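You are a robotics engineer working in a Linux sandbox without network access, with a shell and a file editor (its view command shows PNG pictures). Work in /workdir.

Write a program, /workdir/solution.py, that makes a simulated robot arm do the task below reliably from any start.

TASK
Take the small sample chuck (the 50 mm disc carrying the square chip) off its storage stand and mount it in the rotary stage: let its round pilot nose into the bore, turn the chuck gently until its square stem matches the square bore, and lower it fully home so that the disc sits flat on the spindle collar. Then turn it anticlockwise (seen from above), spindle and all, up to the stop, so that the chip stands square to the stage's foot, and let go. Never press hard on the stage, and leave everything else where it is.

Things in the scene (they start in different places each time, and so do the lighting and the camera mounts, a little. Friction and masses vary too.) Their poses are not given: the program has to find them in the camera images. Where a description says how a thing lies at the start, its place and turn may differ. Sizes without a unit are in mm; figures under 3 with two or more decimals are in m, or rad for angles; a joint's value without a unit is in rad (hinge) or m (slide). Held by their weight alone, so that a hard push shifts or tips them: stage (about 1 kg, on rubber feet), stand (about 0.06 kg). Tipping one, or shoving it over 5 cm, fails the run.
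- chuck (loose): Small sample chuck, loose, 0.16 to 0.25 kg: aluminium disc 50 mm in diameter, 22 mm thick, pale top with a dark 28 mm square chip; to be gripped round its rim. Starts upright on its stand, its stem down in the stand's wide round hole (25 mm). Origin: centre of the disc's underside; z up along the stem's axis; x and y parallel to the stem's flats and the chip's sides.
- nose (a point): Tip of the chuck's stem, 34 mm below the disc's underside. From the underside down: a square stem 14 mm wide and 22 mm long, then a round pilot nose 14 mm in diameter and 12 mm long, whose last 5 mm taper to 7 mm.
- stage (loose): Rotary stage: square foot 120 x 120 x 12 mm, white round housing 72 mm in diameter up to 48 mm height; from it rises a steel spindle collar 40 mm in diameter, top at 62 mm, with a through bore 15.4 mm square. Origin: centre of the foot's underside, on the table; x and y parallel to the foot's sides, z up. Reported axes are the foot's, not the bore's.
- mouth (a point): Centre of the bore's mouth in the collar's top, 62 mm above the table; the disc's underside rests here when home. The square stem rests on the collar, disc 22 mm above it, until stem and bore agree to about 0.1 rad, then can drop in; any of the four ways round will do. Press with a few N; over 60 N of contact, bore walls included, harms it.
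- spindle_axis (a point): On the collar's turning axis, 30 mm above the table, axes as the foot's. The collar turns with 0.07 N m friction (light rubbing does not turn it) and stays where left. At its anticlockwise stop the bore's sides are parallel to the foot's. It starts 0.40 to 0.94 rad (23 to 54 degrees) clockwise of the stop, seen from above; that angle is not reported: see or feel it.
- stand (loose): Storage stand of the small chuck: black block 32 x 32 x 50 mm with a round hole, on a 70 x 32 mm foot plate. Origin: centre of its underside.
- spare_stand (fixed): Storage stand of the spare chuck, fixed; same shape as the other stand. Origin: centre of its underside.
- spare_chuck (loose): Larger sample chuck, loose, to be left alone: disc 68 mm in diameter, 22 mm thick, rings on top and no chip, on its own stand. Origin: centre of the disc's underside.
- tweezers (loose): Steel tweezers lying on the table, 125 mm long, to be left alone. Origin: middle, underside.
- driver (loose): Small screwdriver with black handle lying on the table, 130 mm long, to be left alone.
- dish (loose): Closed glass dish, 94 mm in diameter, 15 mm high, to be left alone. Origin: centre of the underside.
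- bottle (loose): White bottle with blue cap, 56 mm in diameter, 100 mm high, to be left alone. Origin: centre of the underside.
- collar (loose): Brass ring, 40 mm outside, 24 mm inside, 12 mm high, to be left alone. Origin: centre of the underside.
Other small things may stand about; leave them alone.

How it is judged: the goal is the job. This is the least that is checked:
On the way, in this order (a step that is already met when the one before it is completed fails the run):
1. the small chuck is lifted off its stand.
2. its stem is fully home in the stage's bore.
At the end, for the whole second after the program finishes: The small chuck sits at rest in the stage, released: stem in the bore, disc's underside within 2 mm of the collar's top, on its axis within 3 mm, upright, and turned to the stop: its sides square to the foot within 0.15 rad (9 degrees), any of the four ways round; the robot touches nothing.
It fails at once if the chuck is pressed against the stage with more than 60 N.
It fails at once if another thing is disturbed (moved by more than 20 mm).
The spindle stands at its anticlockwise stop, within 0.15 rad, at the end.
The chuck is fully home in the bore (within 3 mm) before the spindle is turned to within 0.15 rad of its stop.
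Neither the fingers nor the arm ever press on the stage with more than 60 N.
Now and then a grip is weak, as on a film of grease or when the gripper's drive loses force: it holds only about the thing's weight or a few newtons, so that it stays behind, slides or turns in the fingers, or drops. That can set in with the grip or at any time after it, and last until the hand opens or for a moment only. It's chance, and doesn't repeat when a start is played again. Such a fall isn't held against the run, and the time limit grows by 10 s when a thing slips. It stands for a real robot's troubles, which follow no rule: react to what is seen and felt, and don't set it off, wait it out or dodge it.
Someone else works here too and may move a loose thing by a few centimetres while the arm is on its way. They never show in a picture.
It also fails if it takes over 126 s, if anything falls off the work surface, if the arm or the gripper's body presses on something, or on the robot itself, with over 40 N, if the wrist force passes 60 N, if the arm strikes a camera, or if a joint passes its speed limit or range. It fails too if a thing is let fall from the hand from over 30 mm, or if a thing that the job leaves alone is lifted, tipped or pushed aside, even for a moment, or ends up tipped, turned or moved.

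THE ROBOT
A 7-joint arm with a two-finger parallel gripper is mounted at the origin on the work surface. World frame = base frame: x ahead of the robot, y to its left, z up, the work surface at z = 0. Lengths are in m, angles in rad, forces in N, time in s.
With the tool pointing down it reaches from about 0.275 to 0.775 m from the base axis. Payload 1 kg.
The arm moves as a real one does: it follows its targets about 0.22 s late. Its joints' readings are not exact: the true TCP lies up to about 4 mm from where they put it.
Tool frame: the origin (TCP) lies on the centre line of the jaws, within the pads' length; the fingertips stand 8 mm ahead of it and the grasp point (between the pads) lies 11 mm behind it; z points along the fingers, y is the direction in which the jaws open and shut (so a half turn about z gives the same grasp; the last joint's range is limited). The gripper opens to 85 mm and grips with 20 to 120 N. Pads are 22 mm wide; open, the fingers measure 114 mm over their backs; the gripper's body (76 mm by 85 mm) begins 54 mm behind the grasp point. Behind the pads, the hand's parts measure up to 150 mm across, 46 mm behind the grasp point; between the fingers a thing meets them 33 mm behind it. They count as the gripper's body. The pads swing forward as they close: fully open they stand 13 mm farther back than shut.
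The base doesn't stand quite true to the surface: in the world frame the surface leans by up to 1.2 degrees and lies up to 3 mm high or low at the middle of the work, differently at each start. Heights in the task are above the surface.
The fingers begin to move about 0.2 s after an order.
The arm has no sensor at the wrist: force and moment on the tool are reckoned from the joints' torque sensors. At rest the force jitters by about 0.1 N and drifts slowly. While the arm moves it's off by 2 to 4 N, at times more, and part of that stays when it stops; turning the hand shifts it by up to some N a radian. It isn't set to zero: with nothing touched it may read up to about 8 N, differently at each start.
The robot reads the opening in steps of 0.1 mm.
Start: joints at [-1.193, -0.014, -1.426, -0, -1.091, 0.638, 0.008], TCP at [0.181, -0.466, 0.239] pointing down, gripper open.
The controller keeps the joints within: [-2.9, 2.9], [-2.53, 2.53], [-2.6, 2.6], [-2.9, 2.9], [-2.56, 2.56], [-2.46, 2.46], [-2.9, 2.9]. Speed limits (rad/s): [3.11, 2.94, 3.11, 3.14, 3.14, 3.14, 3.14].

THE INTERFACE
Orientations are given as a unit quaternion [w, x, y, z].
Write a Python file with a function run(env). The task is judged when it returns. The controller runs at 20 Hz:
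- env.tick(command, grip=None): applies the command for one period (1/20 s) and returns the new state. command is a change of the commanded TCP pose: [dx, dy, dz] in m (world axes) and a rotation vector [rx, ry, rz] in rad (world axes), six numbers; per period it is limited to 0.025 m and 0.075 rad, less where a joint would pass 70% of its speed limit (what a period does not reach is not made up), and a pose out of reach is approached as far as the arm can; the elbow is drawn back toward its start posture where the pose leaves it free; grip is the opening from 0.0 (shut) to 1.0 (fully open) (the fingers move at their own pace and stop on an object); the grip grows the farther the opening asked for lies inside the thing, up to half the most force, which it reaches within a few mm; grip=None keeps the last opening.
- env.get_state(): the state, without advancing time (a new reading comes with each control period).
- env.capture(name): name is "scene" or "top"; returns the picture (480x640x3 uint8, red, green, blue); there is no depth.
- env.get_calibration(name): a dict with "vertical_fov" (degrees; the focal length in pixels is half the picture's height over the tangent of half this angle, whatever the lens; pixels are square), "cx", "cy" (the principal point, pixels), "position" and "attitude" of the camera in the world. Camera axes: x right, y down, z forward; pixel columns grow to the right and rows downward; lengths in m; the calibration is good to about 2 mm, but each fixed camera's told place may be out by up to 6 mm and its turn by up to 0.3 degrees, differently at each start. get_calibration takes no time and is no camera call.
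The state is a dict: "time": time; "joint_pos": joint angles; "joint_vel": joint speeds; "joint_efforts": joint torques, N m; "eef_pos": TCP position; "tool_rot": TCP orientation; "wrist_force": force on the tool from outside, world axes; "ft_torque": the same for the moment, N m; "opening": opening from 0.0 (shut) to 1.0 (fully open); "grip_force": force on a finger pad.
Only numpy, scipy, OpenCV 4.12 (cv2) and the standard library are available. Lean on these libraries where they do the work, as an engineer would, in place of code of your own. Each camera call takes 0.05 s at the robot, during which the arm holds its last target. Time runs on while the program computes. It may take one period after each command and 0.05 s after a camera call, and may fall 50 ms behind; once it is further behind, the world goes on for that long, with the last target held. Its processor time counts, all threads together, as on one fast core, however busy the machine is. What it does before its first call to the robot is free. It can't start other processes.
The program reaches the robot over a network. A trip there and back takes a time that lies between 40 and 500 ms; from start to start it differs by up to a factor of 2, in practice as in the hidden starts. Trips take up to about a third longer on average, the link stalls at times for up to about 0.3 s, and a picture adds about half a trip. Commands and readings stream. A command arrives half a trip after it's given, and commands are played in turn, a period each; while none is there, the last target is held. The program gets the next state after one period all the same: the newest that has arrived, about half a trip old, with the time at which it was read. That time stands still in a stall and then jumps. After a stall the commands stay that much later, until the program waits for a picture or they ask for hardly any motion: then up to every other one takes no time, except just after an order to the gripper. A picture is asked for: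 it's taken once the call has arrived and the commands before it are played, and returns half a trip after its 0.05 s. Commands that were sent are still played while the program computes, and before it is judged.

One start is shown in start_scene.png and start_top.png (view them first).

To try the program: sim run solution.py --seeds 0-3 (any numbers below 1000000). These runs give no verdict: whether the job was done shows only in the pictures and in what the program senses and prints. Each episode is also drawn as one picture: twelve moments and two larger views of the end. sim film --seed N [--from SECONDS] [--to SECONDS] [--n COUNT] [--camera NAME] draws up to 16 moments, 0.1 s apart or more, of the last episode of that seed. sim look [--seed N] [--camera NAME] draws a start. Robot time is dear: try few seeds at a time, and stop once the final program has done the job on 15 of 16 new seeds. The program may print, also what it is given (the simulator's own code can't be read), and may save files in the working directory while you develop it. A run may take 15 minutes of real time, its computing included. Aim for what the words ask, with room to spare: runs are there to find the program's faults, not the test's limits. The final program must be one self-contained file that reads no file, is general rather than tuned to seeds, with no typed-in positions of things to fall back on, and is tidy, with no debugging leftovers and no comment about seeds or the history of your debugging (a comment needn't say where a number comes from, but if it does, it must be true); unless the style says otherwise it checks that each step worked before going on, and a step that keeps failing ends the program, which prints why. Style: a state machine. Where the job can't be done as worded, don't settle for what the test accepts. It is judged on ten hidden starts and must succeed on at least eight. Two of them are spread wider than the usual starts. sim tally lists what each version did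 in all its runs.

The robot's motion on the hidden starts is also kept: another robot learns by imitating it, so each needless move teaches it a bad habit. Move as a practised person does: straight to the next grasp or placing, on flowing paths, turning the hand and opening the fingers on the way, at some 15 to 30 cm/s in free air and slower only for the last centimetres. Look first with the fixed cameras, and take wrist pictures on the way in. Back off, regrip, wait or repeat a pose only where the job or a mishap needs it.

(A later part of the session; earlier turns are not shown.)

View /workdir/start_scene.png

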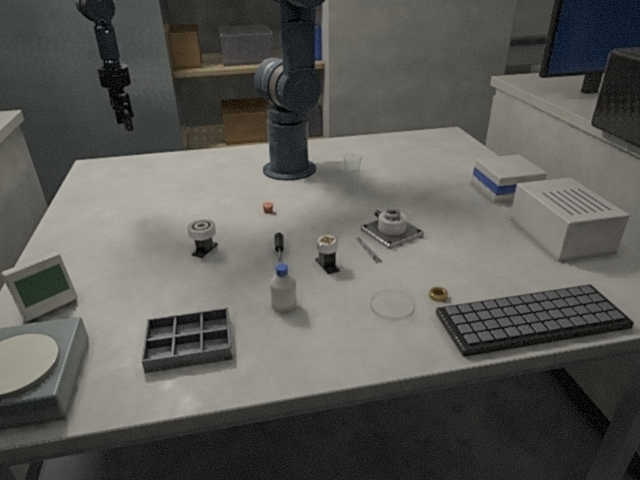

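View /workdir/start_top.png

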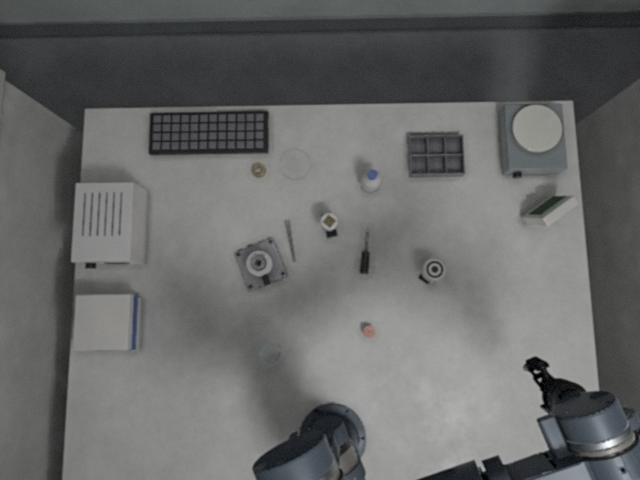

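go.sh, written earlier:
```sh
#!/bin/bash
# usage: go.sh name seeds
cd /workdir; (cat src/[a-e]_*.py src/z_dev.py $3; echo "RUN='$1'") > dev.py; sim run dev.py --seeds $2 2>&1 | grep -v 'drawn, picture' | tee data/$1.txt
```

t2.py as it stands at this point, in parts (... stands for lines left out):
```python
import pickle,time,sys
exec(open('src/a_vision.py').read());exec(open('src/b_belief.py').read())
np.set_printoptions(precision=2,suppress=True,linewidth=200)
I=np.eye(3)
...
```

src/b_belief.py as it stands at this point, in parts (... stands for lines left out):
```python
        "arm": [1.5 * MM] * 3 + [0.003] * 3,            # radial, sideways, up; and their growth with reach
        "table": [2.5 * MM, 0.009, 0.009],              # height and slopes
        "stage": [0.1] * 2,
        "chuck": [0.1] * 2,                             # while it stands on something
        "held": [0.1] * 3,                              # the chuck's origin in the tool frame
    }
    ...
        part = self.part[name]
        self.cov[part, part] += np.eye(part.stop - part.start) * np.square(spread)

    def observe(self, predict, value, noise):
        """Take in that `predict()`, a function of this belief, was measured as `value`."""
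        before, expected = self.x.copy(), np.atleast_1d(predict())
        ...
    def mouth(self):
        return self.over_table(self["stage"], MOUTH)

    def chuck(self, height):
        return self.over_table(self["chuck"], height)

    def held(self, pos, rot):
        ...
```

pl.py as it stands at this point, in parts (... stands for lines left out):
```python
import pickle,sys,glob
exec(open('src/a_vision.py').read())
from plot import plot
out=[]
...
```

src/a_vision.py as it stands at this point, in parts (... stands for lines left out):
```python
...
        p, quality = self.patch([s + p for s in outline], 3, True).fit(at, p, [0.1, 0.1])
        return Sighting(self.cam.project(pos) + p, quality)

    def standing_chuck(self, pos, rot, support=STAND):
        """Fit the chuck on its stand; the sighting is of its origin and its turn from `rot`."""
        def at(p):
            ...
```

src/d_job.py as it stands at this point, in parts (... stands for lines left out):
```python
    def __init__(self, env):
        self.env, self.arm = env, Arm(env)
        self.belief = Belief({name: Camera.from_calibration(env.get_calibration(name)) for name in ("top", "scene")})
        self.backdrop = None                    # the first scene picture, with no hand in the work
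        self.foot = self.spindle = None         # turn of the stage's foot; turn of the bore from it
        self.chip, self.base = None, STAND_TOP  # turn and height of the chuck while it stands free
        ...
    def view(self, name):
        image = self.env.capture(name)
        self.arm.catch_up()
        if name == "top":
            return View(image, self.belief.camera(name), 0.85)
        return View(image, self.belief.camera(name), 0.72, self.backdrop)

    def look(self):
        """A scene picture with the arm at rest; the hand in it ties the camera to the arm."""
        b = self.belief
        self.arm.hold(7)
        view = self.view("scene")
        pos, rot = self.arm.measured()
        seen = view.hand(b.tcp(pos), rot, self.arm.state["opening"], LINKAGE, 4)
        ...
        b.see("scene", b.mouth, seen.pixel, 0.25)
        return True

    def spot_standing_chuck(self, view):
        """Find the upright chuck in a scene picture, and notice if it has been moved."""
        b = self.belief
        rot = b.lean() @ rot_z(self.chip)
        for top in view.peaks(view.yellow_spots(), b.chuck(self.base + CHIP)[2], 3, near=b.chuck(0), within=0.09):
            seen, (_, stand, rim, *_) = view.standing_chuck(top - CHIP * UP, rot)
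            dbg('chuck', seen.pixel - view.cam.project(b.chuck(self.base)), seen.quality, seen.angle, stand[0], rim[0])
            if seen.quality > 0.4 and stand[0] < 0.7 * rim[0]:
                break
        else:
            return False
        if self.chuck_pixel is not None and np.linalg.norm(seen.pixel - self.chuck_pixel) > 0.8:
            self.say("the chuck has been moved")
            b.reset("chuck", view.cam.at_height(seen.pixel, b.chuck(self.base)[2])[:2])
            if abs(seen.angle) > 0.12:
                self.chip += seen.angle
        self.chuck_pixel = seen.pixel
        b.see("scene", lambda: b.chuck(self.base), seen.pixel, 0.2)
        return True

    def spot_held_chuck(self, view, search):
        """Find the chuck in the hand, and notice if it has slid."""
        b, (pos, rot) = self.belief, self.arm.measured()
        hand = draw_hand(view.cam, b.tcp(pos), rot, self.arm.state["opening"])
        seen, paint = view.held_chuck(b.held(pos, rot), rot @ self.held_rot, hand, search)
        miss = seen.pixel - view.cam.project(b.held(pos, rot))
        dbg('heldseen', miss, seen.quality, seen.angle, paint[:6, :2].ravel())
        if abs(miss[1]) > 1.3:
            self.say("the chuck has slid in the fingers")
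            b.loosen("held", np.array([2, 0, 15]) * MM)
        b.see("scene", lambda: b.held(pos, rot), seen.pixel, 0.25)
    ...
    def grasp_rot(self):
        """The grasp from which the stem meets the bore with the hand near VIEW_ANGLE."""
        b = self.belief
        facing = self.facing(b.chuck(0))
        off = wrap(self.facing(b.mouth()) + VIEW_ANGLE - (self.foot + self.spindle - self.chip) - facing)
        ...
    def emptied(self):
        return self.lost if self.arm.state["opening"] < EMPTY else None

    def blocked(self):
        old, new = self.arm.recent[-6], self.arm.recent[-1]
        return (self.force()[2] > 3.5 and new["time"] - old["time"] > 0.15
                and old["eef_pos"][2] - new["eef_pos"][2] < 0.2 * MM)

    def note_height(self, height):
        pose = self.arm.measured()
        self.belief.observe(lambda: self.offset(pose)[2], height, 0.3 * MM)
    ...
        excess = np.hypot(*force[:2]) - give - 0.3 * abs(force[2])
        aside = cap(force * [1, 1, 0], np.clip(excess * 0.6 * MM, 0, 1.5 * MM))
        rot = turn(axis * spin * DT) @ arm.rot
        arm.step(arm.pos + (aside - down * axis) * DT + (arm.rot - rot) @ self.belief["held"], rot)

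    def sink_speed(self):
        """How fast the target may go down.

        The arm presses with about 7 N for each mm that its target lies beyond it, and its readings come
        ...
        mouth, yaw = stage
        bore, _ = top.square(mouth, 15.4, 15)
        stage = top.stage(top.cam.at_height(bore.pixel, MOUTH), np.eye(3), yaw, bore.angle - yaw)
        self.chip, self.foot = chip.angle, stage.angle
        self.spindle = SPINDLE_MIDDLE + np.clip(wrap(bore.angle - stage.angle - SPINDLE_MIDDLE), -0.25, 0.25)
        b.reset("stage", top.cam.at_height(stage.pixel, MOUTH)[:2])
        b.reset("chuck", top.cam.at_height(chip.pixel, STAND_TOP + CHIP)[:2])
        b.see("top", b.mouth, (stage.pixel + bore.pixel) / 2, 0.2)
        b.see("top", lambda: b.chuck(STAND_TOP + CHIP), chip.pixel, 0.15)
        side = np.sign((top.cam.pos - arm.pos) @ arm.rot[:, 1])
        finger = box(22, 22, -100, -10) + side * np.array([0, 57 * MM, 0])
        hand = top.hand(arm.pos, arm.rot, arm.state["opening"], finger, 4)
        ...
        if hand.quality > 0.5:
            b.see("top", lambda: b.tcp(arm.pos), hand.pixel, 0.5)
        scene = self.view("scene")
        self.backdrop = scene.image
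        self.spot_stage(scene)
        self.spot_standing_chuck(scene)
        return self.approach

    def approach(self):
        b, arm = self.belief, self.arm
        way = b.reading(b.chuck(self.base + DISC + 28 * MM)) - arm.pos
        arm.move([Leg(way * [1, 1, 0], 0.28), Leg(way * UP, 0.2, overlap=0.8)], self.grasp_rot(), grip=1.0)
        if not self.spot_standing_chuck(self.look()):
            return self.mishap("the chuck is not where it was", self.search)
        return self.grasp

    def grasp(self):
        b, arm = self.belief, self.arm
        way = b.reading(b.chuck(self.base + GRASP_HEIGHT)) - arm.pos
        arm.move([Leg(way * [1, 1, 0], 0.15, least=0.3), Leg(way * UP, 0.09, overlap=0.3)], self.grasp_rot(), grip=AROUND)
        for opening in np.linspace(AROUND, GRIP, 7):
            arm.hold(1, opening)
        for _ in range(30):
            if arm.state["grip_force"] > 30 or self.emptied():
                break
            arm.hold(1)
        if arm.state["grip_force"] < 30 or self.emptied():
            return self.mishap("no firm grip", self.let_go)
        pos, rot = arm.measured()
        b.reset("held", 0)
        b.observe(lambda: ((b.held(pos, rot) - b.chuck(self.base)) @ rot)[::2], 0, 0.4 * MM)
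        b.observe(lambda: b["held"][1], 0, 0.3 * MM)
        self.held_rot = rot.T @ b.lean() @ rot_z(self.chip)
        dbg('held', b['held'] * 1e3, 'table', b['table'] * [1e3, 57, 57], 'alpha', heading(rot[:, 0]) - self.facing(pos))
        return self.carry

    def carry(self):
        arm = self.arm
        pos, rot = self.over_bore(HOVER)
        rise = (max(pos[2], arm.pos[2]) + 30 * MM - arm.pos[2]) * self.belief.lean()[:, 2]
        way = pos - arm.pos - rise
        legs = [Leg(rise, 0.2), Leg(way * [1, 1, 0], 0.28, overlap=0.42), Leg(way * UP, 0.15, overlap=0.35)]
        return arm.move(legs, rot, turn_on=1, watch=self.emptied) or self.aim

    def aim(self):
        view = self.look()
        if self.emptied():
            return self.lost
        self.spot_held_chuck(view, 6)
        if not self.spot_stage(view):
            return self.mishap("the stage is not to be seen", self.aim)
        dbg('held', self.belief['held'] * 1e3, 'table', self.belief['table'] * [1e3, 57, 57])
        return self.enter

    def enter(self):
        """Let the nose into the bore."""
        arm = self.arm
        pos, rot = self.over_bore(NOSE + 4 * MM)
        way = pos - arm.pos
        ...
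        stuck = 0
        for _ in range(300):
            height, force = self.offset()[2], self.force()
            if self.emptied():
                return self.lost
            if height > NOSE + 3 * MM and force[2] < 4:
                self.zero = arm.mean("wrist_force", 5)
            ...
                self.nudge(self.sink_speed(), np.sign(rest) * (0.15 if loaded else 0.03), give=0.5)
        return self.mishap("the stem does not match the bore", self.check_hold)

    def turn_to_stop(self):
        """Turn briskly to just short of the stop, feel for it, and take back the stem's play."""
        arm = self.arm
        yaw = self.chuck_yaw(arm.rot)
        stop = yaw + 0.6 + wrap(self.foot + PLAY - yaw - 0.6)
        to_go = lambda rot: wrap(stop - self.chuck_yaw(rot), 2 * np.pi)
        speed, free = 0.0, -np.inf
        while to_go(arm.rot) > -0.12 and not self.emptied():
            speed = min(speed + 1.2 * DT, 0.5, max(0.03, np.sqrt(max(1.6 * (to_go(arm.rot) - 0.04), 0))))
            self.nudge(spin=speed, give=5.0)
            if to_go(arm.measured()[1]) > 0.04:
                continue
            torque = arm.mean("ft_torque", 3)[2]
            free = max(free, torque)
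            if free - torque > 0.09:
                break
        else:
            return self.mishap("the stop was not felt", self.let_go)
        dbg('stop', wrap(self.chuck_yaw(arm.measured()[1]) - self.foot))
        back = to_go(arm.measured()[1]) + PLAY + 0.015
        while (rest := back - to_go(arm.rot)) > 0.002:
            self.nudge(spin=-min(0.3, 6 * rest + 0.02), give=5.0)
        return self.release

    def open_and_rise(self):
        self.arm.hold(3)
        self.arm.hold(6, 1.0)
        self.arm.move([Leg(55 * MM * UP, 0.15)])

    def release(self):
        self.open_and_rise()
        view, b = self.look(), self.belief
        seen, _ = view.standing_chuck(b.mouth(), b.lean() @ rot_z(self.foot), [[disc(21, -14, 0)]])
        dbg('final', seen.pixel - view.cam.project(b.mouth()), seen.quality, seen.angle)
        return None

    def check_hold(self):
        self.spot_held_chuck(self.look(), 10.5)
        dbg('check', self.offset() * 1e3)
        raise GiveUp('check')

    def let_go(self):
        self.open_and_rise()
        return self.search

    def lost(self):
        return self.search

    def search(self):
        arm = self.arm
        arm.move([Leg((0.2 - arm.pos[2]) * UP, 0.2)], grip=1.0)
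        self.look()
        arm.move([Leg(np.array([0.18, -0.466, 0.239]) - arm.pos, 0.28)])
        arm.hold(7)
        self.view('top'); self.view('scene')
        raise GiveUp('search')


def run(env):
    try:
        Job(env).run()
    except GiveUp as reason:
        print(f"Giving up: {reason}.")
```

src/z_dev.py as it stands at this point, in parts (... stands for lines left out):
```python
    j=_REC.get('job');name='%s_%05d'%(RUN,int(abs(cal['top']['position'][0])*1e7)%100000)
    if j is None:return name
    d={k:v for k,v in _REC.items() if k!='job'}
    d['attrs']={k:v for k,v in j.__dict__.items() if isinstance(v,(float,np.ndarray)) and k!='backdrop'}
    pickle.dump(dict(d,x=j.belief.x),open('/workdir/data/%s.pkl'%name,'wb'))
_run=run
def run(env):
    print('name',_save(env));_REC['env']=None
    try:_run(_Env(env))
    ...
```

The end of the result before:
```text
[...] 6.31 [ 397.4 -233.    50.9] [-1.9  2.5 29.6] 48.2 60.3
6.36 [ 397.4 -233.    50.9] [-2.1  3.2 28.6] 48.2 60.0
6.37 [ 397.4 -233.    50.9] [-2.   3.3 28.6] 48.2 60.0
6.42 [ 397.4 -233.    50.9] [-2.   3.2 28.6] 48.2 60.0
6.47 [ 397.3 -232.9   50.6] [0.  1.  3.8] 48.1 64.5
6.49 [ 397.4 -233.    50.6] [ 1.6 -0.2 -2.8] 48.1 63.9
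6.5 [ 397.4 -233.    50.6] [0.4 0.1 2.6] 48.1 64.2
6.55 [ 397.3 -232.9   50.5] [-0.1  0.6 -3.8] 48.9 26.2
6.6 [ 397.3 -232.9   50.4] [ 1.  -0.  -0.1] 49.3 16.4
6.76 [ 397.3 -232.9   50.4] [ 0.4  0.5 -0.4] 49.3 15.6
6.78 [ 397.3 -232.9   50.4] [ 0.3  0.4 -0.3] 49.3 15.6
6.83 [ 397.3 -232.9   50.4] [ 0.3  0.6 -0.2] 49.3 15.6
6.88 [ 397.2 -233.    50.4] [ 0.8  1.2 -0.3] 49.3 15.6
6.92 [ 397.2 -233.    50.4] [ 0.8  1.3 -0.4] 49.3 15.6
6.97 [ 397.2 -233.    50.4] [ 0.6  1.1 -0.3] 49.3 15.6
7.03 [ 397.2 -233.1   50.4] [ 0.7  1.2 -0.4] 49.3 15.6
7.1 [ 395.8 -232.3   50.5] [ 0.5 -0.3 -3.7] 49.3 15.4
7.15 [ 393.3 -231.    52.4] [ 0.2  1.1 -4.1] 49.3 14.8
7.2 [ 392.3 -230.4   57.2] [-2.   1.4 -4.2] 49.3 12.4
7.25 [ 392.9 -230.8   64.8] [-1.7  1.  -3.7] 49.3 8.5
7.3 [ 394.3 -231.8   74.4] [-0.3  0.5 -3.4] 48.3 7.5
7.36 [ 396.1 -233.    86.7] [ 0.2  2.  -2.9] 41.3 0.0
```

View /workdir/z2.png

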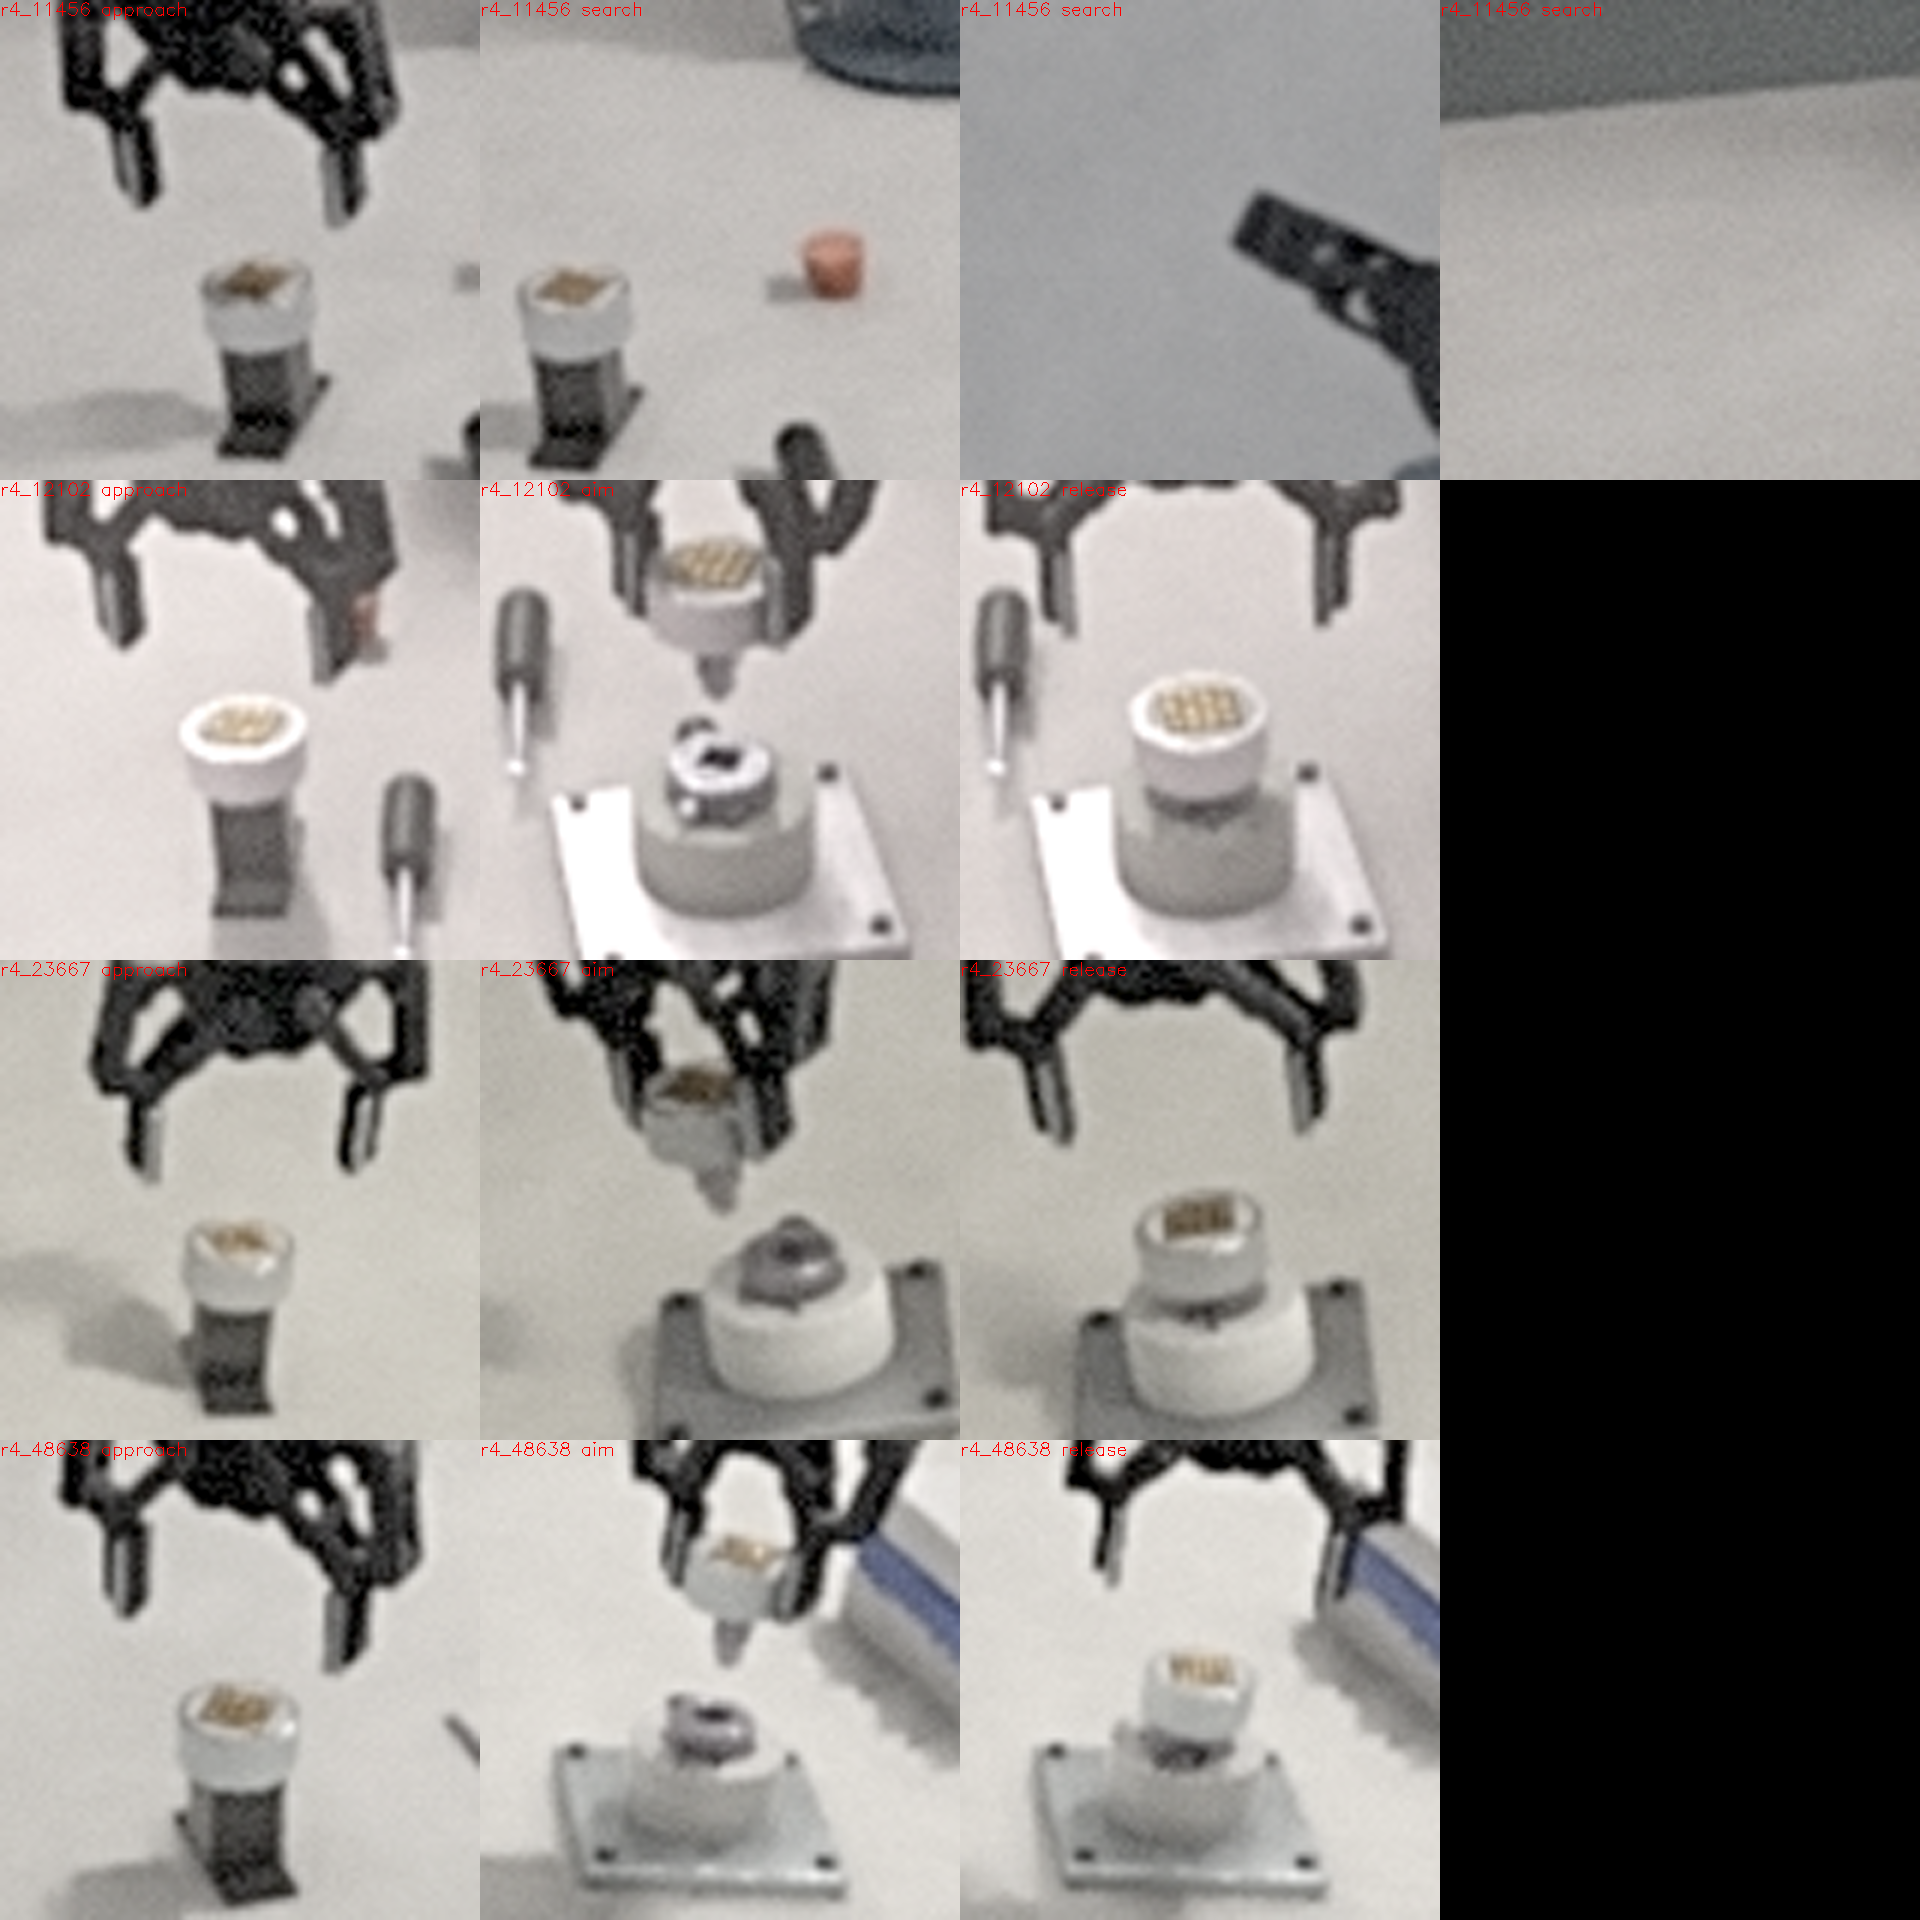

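```bash
cd /workdir; python3 - <<'E'
s=open('src/b_belief.py').read()
s=s.replace('''"chuck": [0.1] * 2,                             # while it stands on something''','''"chuck": [0.1] * 3,                             # while not held: its origin, height from the table''')
s=s.replace('''    def chuck(self, height):
        return self.over_table(self["chuck"], height)''','''    def chuck(self, above=0.0):
        return self.over_table(self["chuck"], self["chuck"][2] + above)''')
s=s.replace('''    def observe(self''','''    def observe(self''')
open('src/b_belief.py','w').write(s)

s=open('src/a_vision.py').read()
s=s.replace("STEM = [[","COLLAR = [[disc(21, -14, 0)]]\nSTEM = [[").replace("support=STAND","support")
open('src/a_vision.py','w').write(s)

s=open('src/d_job.py').read()
def cut(a,b,new):
    global s
    i=s.index(a);j=s.index(b,i);s=s[:i]+new+s[j:]
cut("        self.backdrop = None ","    def run(",'''        self.start = self.arm.pos, self.arm.rot
        self.backdrop = {}                      # the first pictures, with no hand in the work
        self.foot = self.spindle = None         # turn of the stage's foot; turn of the bore from it
        self.chip, self.on_stage = None, False  # turn and support of the chuck while it stands free
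        self.stand = None                       # where the chuck last stood on its stand
        self.held_rot = None                    # the held chuck's axes in the tool frame
        self.stage_pixel = self.chuck_pixel = None
        self.zero = np.zeros(3)                 # the force reading with nothing touched
        self.torques = []                       # moment readings on the way down, to judge their noise
        self.turned = False                     # the hand has made the turn to the stop

''')
cut("        if name == \"top\":\n            return View","    def look",'''        self.backdrop.setdefault(name, image)
        backdrop = None if self.backdrop[name] is image else self.backdrop[name]
        return View(image, self.belief.camera(name), BLUR[name], backdrop)

''')
s=s.replace("SAG = ","FIRM = 35.0             # a pad force under this is a weak grip\nBLUR = {\"top\": 0.85, \"scene\": 0.72}\nSAG = ")
s=s.replace("self.arm.hold(7)\n        view","self.arm.hold(8)\n        view")
cut("    def spot_standing_chuck","    def spot_held",'''    def spot_standing_chuck(self, view):
        """Find the upright chuck in a scene picture, and notice if it has been moved."""
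        b = self.belief
        rot, level = b.lean() @ rot_z(self.chip), b.chuck()[2]
        for top in view.peaks(view.yellow_spots(), level + CHIP, 3, near=b.chuck(), within=0.09):
            seen, (_, under, rim, *_) = view.standing_chuck(top - CHIP * UP, rot, COLLAR if self.on_stage else STAND)
            dbg('chuck', seen.pixel - view.cam.project(b.chuck()), seen.quality, seen.angle, under[0], rim[0])
            if seen.quality > 0.4 and (self.on_stage or under[0] < 0.7 * rim[0]):
                break
        else:
            return False
        if self.chuck_pixel is not None and np.linalg.norm(seen.pixel - self.chuck_pixel) > 0.8:
            self.say("the chuck has been moved")
            b["chuck"][:2] = view.cam.at_height(seen.pixel, level)[:2]
            b.loosen("chuck", [0.05, 0.05, 0])
            if abs(seen.angle) > 0.2:
                self.chip += seen.angle
        self.chuck_pixel = seen.pixel
        b.see("scene", b.chuck, seen.pixel, 0.2)
        return True

    def place_chuck(self, top, chip, height, spread):
        """Start afresh with the chip as seen from above, its origin about `height` over the table."""
        b = self.belief
        b.reset("chuck", [*top.cam.at_height(chip.pixel, height + CHIP)[:2], height], [0.05, 0.05, spread])
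        b.see("top", lambda: b.chuck(CHIP), chip.pixel, 0.15)
        self.chip, self.chuck_pixel = chip.angle, None

''')
s=s.replace("b.chuck(0)","b.chuck()")
s=s.replace("        self.chip, self.foot = chip.angle, stage.angle\n","        self.foot = stage.angle\n")
s=s.replace('''        b.reset("chuck", top.cam.at_height(chip.pixel, STAND_TOP + CHIP)[:2])\n''','').replace('''        b.see("top", lambda: b.chuck(STAND_TOP + CHIP), chip.pixel, 0.15)\n''','        self.place_chuck(top, chip, STAND_TOP, 0.2 * MM)\n')
s=s.replace("        self.backdrop = scene.image\n","")
s=s.replace('''        facing = self.facing(b.chuck())
''','''        facing = self.facing(b.chuck())
        if self.on_stage:
            return self.hand_rot(facing + VIEW_ANGLE / 2)
''')
cut("    def approach","    def aim",'''    def approach(self):
        b, arm = self.belief, self.arm
        way = b.reading(b.chuck(DISC + 28 * MM)) - arm.pos
        legs = [Leg(way * [1, 1, 0], 0.28), Leg(way * UP, 0.2, overlap=0.85, least=0.8)]
        arm.move(legs, self.grasp_rot(), grip=1.0)
        if not self.spot_standing_chuck(self.look()):
            return self.mishap("the chuck is not where it was", self.search)
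        return self.grasp

    def grasp(self):
        b, arm = self.belief, self.arm
        way = b.reading(b.chuck(GRASP_HEIGHT)) - arm.pos
        legs = [Leg(way * [1, 1, 0], 0.15, least=0.3), Leg(way * UP, 0.09, overlap=0.3, least=0.8)]
        arm.move(legs, self.grasp_rot(), grip=AROUND)
        if not self.close(b.chuck, b.lean() @ rot_z(self.chip)):
            return self.mishap("no firm grip", self.let_go)
        if self.on_stage:
            return self.lower
        self.stand = b["chuck"][:2].copy()
        return self.carry

    def close(self, origin, axes):
        """Shut the jaws on the chuck, easing upward because the pads swing down as they bite."""
        b, arm = self.belief, self.arm
        for tick in range(35):
            if arm.state["grip_force"] > FIRM or self.emptied():
                break
            if arm.state["grip_force"] == 0:
                self.zero = arm.mean("wrist_force")
            rise = 0.25 * MM if 4 <= tick < 14 else 0
            arm.step(arm.pos + rise * UP, arm.rot, max(AROUND - 0.05 * tick, GRIP))
        pos, rot = arm.measured()
        b.reset("held", 0)
        b.observe(lambda: ((b.held(pos, rot) - origin()) @ rot)[::2], 0, 0.5 * MM)
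        b.observe(lambda: b["held"][1], 0, 0.3 * MM)
        self.held_rot = rot.T @ axes
        dbg('held', b['held'] * 1e3, 'table', b['table'] * [1e3, 57, 57], 'alpha', heading(rot[:, 0]) - self.facing(pos))
        return arm.state["grip_force"] > FIRM and not self.emptied()

    def carry(self):
        arm = self.arm
        pos, rot = self.over_bore(HOVER)
        rise = (max(pos[2], arm.pos[2]) + 25 * MM - arm.pos[2]) * self.belief.lean()[:, 2]
        way = pos - arm.pos - rise
        legs = [Leg(rise, 0.2, least=0.9), Leg(way * [1, 1, 0], 0.28, overlap=0.45),
                Leg(way * UP, 0.15, overlap=0.65, least=0.8)]
        return arm.move(legs, rot, turn_on=1, watch=self.emptied) or self.aim

''')
s=s.replace('''        arm.step(arm.pos + (aside - down * axis) * DT + (arm.rot - rot) @ self.belief["held"], rot)
''','''        arm.step(arm.pos + (aside - down * axis) * DT + (arm.rot - rot) @ self.belief["held"], rot)
        if spin == 0:
            self.torques.append(arm.mean("ft_torque")[2])
''')
s=s.replace('''    def blocked(self):''','''    def weak(self):
        return self.arm.mean("grip_force") < FIRM

    def blocked(self):''')
cut("    def note_height","    def nudge","")
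s=s.replace('''            if self.emptied():
                return self.lost
            stuck = stuck + 1 if self.blocked() else 0
            if stuck == 1''','''            if self.emptied():
                return self.lost
            stuck = stuck + 1 if self.blocked() else 0
            if self.weak() and (self.force()[2] > 1.5 or height < 2 * MM):
                return self.mishap("the grip has gone weak", self.let_go)
            if stuck == 1''')
s=s.replace('''                if self.emptied():
                    return self.lost
                if self.offset()''','''                if self.weak():
                    return self.mishap("the grip has gone weak", self.let_go)
                if self.offset()''')
cut("    def turn_to_stop","def run(env",'''    def turn_to_stop(self):
        """Turn briskly to just short of the stop, feel for it, and take back the stem's play."""
        arm = self.arm
        yaw = self.chuck_yaw(arm.rot)
        stop = yaw + 0.6 + wrap(self.foot + PLAY - yaw - 0.6)
        to_go = lambda rot: wrap(stop - self.chuck_yaw(rot), 2 * np.pi)
        wander = np.std(np.subtract(self.torques[10:], self.torques[:-10])) if len(self.torques) > 40 else 0.06
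        clear = max(0.09, 2.5 * wander)
        farthest = -0.11 if clear < 0.15 else -0.035
        unload = arm.measured()[0][2] + 0.3 * MM - SAG - arm.pos[2]
        speed, free, felt = 0.0, -np.inf, False
        while to_go(arm.rot) > farthest and not felt:
            if self.weak():
                return self.mishap("the grip has gone weak", self.let_go)
            speed = min(speed + 1.2 * DT, 0.5, max(0.03, np.sqrt(max(1.6 * (to_go(arm.rot) - 0.03), 0))))
            lift = np.clip(unload, 0, 0.3 * MM)
            unload -= lift
            self.nudge(-lift / DT, speed, give=4.0)
            if to_go(arm.measured()[1]) < 0.035:
                torque = arm.mean("ft_torque")[2]
                free = max(free, torque)
                felt = free - torque > clear
        dbg('stop', wrap(self.chuck_yaw(arm.measured()[1]) - self.foot), felt, 'wander', wander)
        met = to_go(arm.measured()[1]) + 0.015 if felt else 0.0
        while (rest := met + PLAY - to_go(arm.rot)) > 0.002:
            self.nudge(spin=-min(0.3, 6 * rest + 0.02), give=4.0)
        self.turned = True
        self.open_and_rise()
        return self.verify if felt and -0.05 < met < 0.015 and not self.weak_before else self.search

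    def open_and_rise(self):
        self.arm.hold(3)
        self.weak_before = self.weak()
        self.arm.hold(6, 1.0)
        self.arm.move([Leg(55 * MM * UP, 0.15, least=0.8)])

    def verify(self):
        """Check from the side that the chuck has stayed home."""
        view, b = self.look(), self.belief
        seen, _ = view.standing_chuck(b.mouth(), b.lean() @ rot_z(self.foot), COLLAR)
        miss = seen.pixel - view.cam.project(b.mouth())
        dbg('final', miss, seen.quality, seen.angle)
        if seen.quality < 0.5 or np.linalg.norm(miss) > 1.5:
            return self.mishap("the chuck does not look home", self.search)
        return self.done

    def done(self):
        return None

    # ---- states after a mishap

    def check_hold(self):
        """See where the chuck really is in the hand; leave it in the bore, or lift it for a new try."""
        b, arm = self.belief, self.arm
        pose, expected = arm.measured(), self.offset()[2]
        self.spot_held_chuck(self.look(), 10.5)
        height = self.offset()[2]
        dbg('check', self.offset() * 1e3)
        if height < NOSE - 7 * MM:
            return self.let_go
        if abs(height - expected) < 2 * MM:
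            b.loosen("stage", 2 * MM)
            b.observe(lambda: self.offset(pose)[2], NOSE, 0.5 * MM)
        arm.move([Leg((HOVER - height) * UP, 0.1, least=0.9)])
        return self.aim

    def let_go(self):
        self.open_and_rise()
        return self.search if self.offset()[2] < NOSE and np.hypot(*self.offset()[:2]) < 0.02 else self.lost

    def lost(self):
        """The hand is empty: most often the chuck has stayed on its stand."""
        self.arm.move([Leg(max(0.15 - self.arm.pos[2], 0.0) * UP, 0.2)], grip=1.0)
        self.chuck_pixel = None
        if not self.on_stage and self.spot_standing_chuck(self.view("scene")):
            return self.approach
        return self.search

    def search(self):
        """Clear the top camera's view and find out where the chuck is and how it stands."""
        b, arm = self.belief, self.arm
        way = self.start[0] - arm.pos
        if np.hypot(*(arm.pos - b.mouth())[:2]) < 0.02:
            way[:2] = cap(way[:2], 0.33)
        legs = [Leg(way * UP, 0.2), Leg(way * [1, 1, 0], 0.28, overlap=0.7)]
        arm.move(legs, self.hand_rot(heading(arm.pos + way)), turn_on=1, grip=1.0)
        arm.hold(4)
        top = self.view("top")
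        chip = top.chip_from_above(MOUTH)
        dbg('chip', chip)
        if chip is None or chip.quality < 0.85:
            self.view('scene')
            raise GiveUp('fallen')
        self.on_stage = np.hypot(*(top.cam.at_height(chip.pixel, b.mouth()[2] + 34 * MM) - b.mouth())[:2]) < 0.012
        if self.on_stage:
            self.place_chuck(top, chip, MOUTH + SHOULDER / 2, 0.02)
            b.observe(lambda: (b.chuck() - b.mouth())[:2], 0, 0.8 * MM)
        else:
            self.place_chuck(top, chip, STAND_TOP, 0.2 * MM)
        if not self.spot_standing_chuck(self.view("scene")):
            raise GiveUp('fallen')
        dbg('found', b['chuck'] * 1e3, wrap(self.chip - self.foot))
        if self.turned and b["chuck"][2] < MOUTH + 4 * MM and self.on_stage and abs(wrap(self.chip - self.foot)) < 0.06:
            return self.done
        return self.approach


''')
open('src/d_job.py','w').write(s)
E
sed -i "s/and k!='backdrop'//" src/z_dev.py; ./go.sh r5 5-8; python3 pl.py enter r5
```

View /workdir/z.png

```text
seed 5: ran (28.02 s, 0.45 s of it while the program computed)
  peaks (forces smoothed over 0.04 s; joint_speed as a share of its limit): {'wrist_N': 25.23, 'joint_speed': 0.31}
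  printed:
    name r5_48638
       0.0 s  survey
              tophand [-0.53  1.17] 0.859 spindle -0.550 foot 6.025 chip 1.031
              stage [-1.52 -2.11] 0.701 0.671 -0.011
              chuck [-0.7   0.26] 0.920 0.004 35.219 122.818
       1.1 s  approach
              hand [-0.88  0.26] 0.878 rest [ 0.24 -0.38  1.02]
              chuck [ 0.08 -0.01] 0.917 -0.018 37.473 123.643
       5.0 s  grasp
              held [-0.6   0.    4.59] table [ 0.28 -0.18  0.7 ] alpha -0.451
       6.8 s  carry
       9.3 s  aim
              hand [0.41 0.37] 0.924 rest [ 0.13 -0.36  0.94]
              heldseen [ 0.37 -0.22] 0.912 0.102 [ 82.23   4.37 121.04   2.51 144.61   9.7  122.72  12.76  97.64  29.9   84.17   2.78]
              stage [-0.06 -0.16] 0.689 0.676 -0.011
              held [-2.   -0.04  4.76] table [ 0.18 -0.2   0.74]
      10.3 s  enter
              inbore [ 0.01 -0.36 26.79] [-0.73 -0.59 -0.15]
      13.4 s  lower
              blocked [-0.41  0.49  1.84] [-1.95 -1.4   7.94]
      17.6 s  turn_to_stop
              stop 0.118 False wander 0.112
      23.4 s  search
              chip Sighting(pixel=array([188.06, 277.93]), quality=np.float64(0.8951698940047282), angle=np.float64(1.2791775798201697))
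              chuck [ 0.03 -0.66] 0.831 0.079 43.657 127.526
              found [454.03 365.34  63.17] -0.034
      26.5 s  done
seed 6: ran (27.24 s, 0.47 s of it while the program computed)
  peaks (forces smoothed over 0.04 s; joint_speed as a share of its limit): {'wrist_N': 22.05, 'joint_speed': 0.37}
  printed:
    name r5_04735
       0.0 s  survey
              tophand [2.33 0.47] 0.890 spindle -0.857 foot 0.354 chip 0.841
              stage [-0.79 -0.04] 0.587 0.602 -0.003
              chuck [-0.86  0.44] 0.920 -0.013 46.876 106.180
       0.9 s  approach
              hand [-0.29  0.87] 0.899 rest [ 0.25 -0.37  0.96]
              chuck [ 0.21 -0.06] 0.907 -0.026 48.126 107.654
       5.2 s  grasp
              held [-0.42  0.    4.53] table [ 0.79 -0.01  0.19] alpha 0.389
       7.1 s  carry
       9.7 s  aim
              hand [ 0.1  -0.03] 0.857 rest [ 0.14 -0.26  0.98]
              heldseen [-0.   -0.28] 0.914 0.042 [ 87.04   4.68 102.77   3.7   98.34   6.5   43.65   9.6   67.74  14.95  64.8    3.63]
              stage [-0.02 -0.03] 0.687 0.605 0.001
              held [-0.4   0.01  4.14] table [0.92 0.02 0.15]
      10.8 s  enter
              inbore [ 0.26 -0.3  26.83] [ 2.23 -1.44 -0.93]
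      14.1 s  lower
              blocked [ 0.68 -0.09  2.27] [-1.52  0.02 11.58]
      18.6 s  turn_to_stop
              stop 0.106 True wander 0.080
      24.7 s  verify
              hand [-0.1   0.82] 0.944 rest [ 0.09 -0.6   0.32]
              final [ 0.47 -0.33] 0.875 0.058
      25.7 s  done
seed 7: ran (35.92 s, 0.54 s of it while the program computed)
  peaks (forces smoothed over 0.04 s; joint_speed as a share of its limit): {'wrist_N': 25.42, 'joint_speed': 0.21}
  printed:
    name r5_88871
       0.0 s  survey
              tophand [1.74 0.53] 0.846 spindle -0.557 foot 6.066 chip 1.328
              stage [0.39 0.03] 0.806 0.648 0.003
              chuck [ 0.41 -2.31] 0.794 -0.026 55.209 126.867
       1.3 s  approach
              hand [0.12 0.73] 0.884 rest [ 0.19 -0.35  0.88]
              chuck [ 0.23 -0.1 ] 0.817 0.017 55.964 129.458
       5.8 s  grasp
              held [-0.5   0.    4.71] table [1.87 0.2  0.68] alpha 0.200
       7.7 s  carry
       8.7 s  lost
              chuck [-0.33 -0.37] 0.804 -0.058 56.793 131.579
       9.8 s  approach
              hand [-0.34  0.2 ] 0.889 rest [ 0.06 -0.54  0.69]
              chuck [-0.01 -0.22] 0.835 -0.052 56.008 131.514
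      11.8 s  grasp
              held [-0.65  0.    4.74] table [2.19 0.22 0.72] alpha 0.198
      13.7 s  carry
      16.4 s  aim
              hand [ 0.46 -1.11] 0.837 rest [ 0.02 -0.14  0.77]
              heldseen [ 0.21 -0.23] 0.827 0.057 [ 79.98   5.46 106.3    3.73 105.77   8.37  70.61  11.47  43.4   17.54  72.98   1.93]
              stage [-0.39  0.13] 0.783 0.635 -0.001
              held [-1.06 -0.02  5.01] table [1.6  0.23 1.  ]
      17.4 s  enter
              inbore [-0.19 -0.38 26.7 ] [-0.99  0.85  0.55]
      20.9 s  lower
              blocked [ 0.08 -0.44 22.41] [-2.77  2.36  6.36]
      22.0 s  match
              matched -0.000
      22.5 s  lower
              blocked [-0.97 -0.24  1.05] [4.1  0.87 7.08]
      25.8 s  turn_to_stop
              stop 0.159 True wander 0.028
      33.2 s  verify
              hand [0.09 0.91] 0.904 rest [ 0.04 -0.24  0.46]
              final [-0.09 -0.08] 0.795 -0.056
      34.3 s  done
seed 8: ran (29.12 s, 0.47 s of it while the program computed)
  peaks (forces smoothed over 0.04 s; joint_speed as a share of its limit): {'wrist_N': 23.11, 'joint_speed': 0.3}; upsets: ['stage was moved 16 mm at 10.0 s']
  printed:
    name r5_56227
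       0.0 s  survey
              tophand [1.84 0.59] 0.859 spindle -0.584 foot 6.036 chip 0.139
              stage [0.47 3.26] 0.707 0.691 -0.003
              chuck [0.25 2.11] 0.941 0.070 53.720 145.259
       1.4 s  approach
              hand [-0.6   0.71] 0.922 rest [ 0.28 -0.51  1.36]
              chuck [ 0.15 -0.03] 0.958 0.068 53.721 149.477
       4.9 s  grasp
              held [-0.48  0.    4.51] table [-0.67 -0.02 -0.32] alpha -0.005
       6.9 s  carry
      10.2 s  aim
              hand [0.4  1.39] 0.917 rest [-0.09 -0.57  0.69]
              heldseen [0.07 2.01] 0.807 -0.028 [ 97.23   2.66 127.8    4.5  112.1    7.79  56.8    4.38  63.53  18.05  74.09   1.58]
      11.4 s  the chuck has slid in the fingers
              stage [6.63 1.18] 0.614 0.688 0.009
      11.4 s  the stage has been moved
              held [-1.88 -0.03 10.3 ] table [ 0.18 -0.   -0.07]
      11.4 s  enter
              inbore [-1.04 -0.42 26.92] [-3.06  0.52  0.02]
      14.9 s  lower
              blocked [-0.04  0.1   1.06] [-2.21  0.95  4.86]
      19.9 s  turn_to_stop
              stop 0.131 True wander 0.039
      26.4 s  verify
              hand [0.22 0.8 ] 0.908 rest [-0.12 -0.32  0.07]
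              final [ 0.15 -0.02] 0.787 0.053
      27.5 s  done
4 run
```

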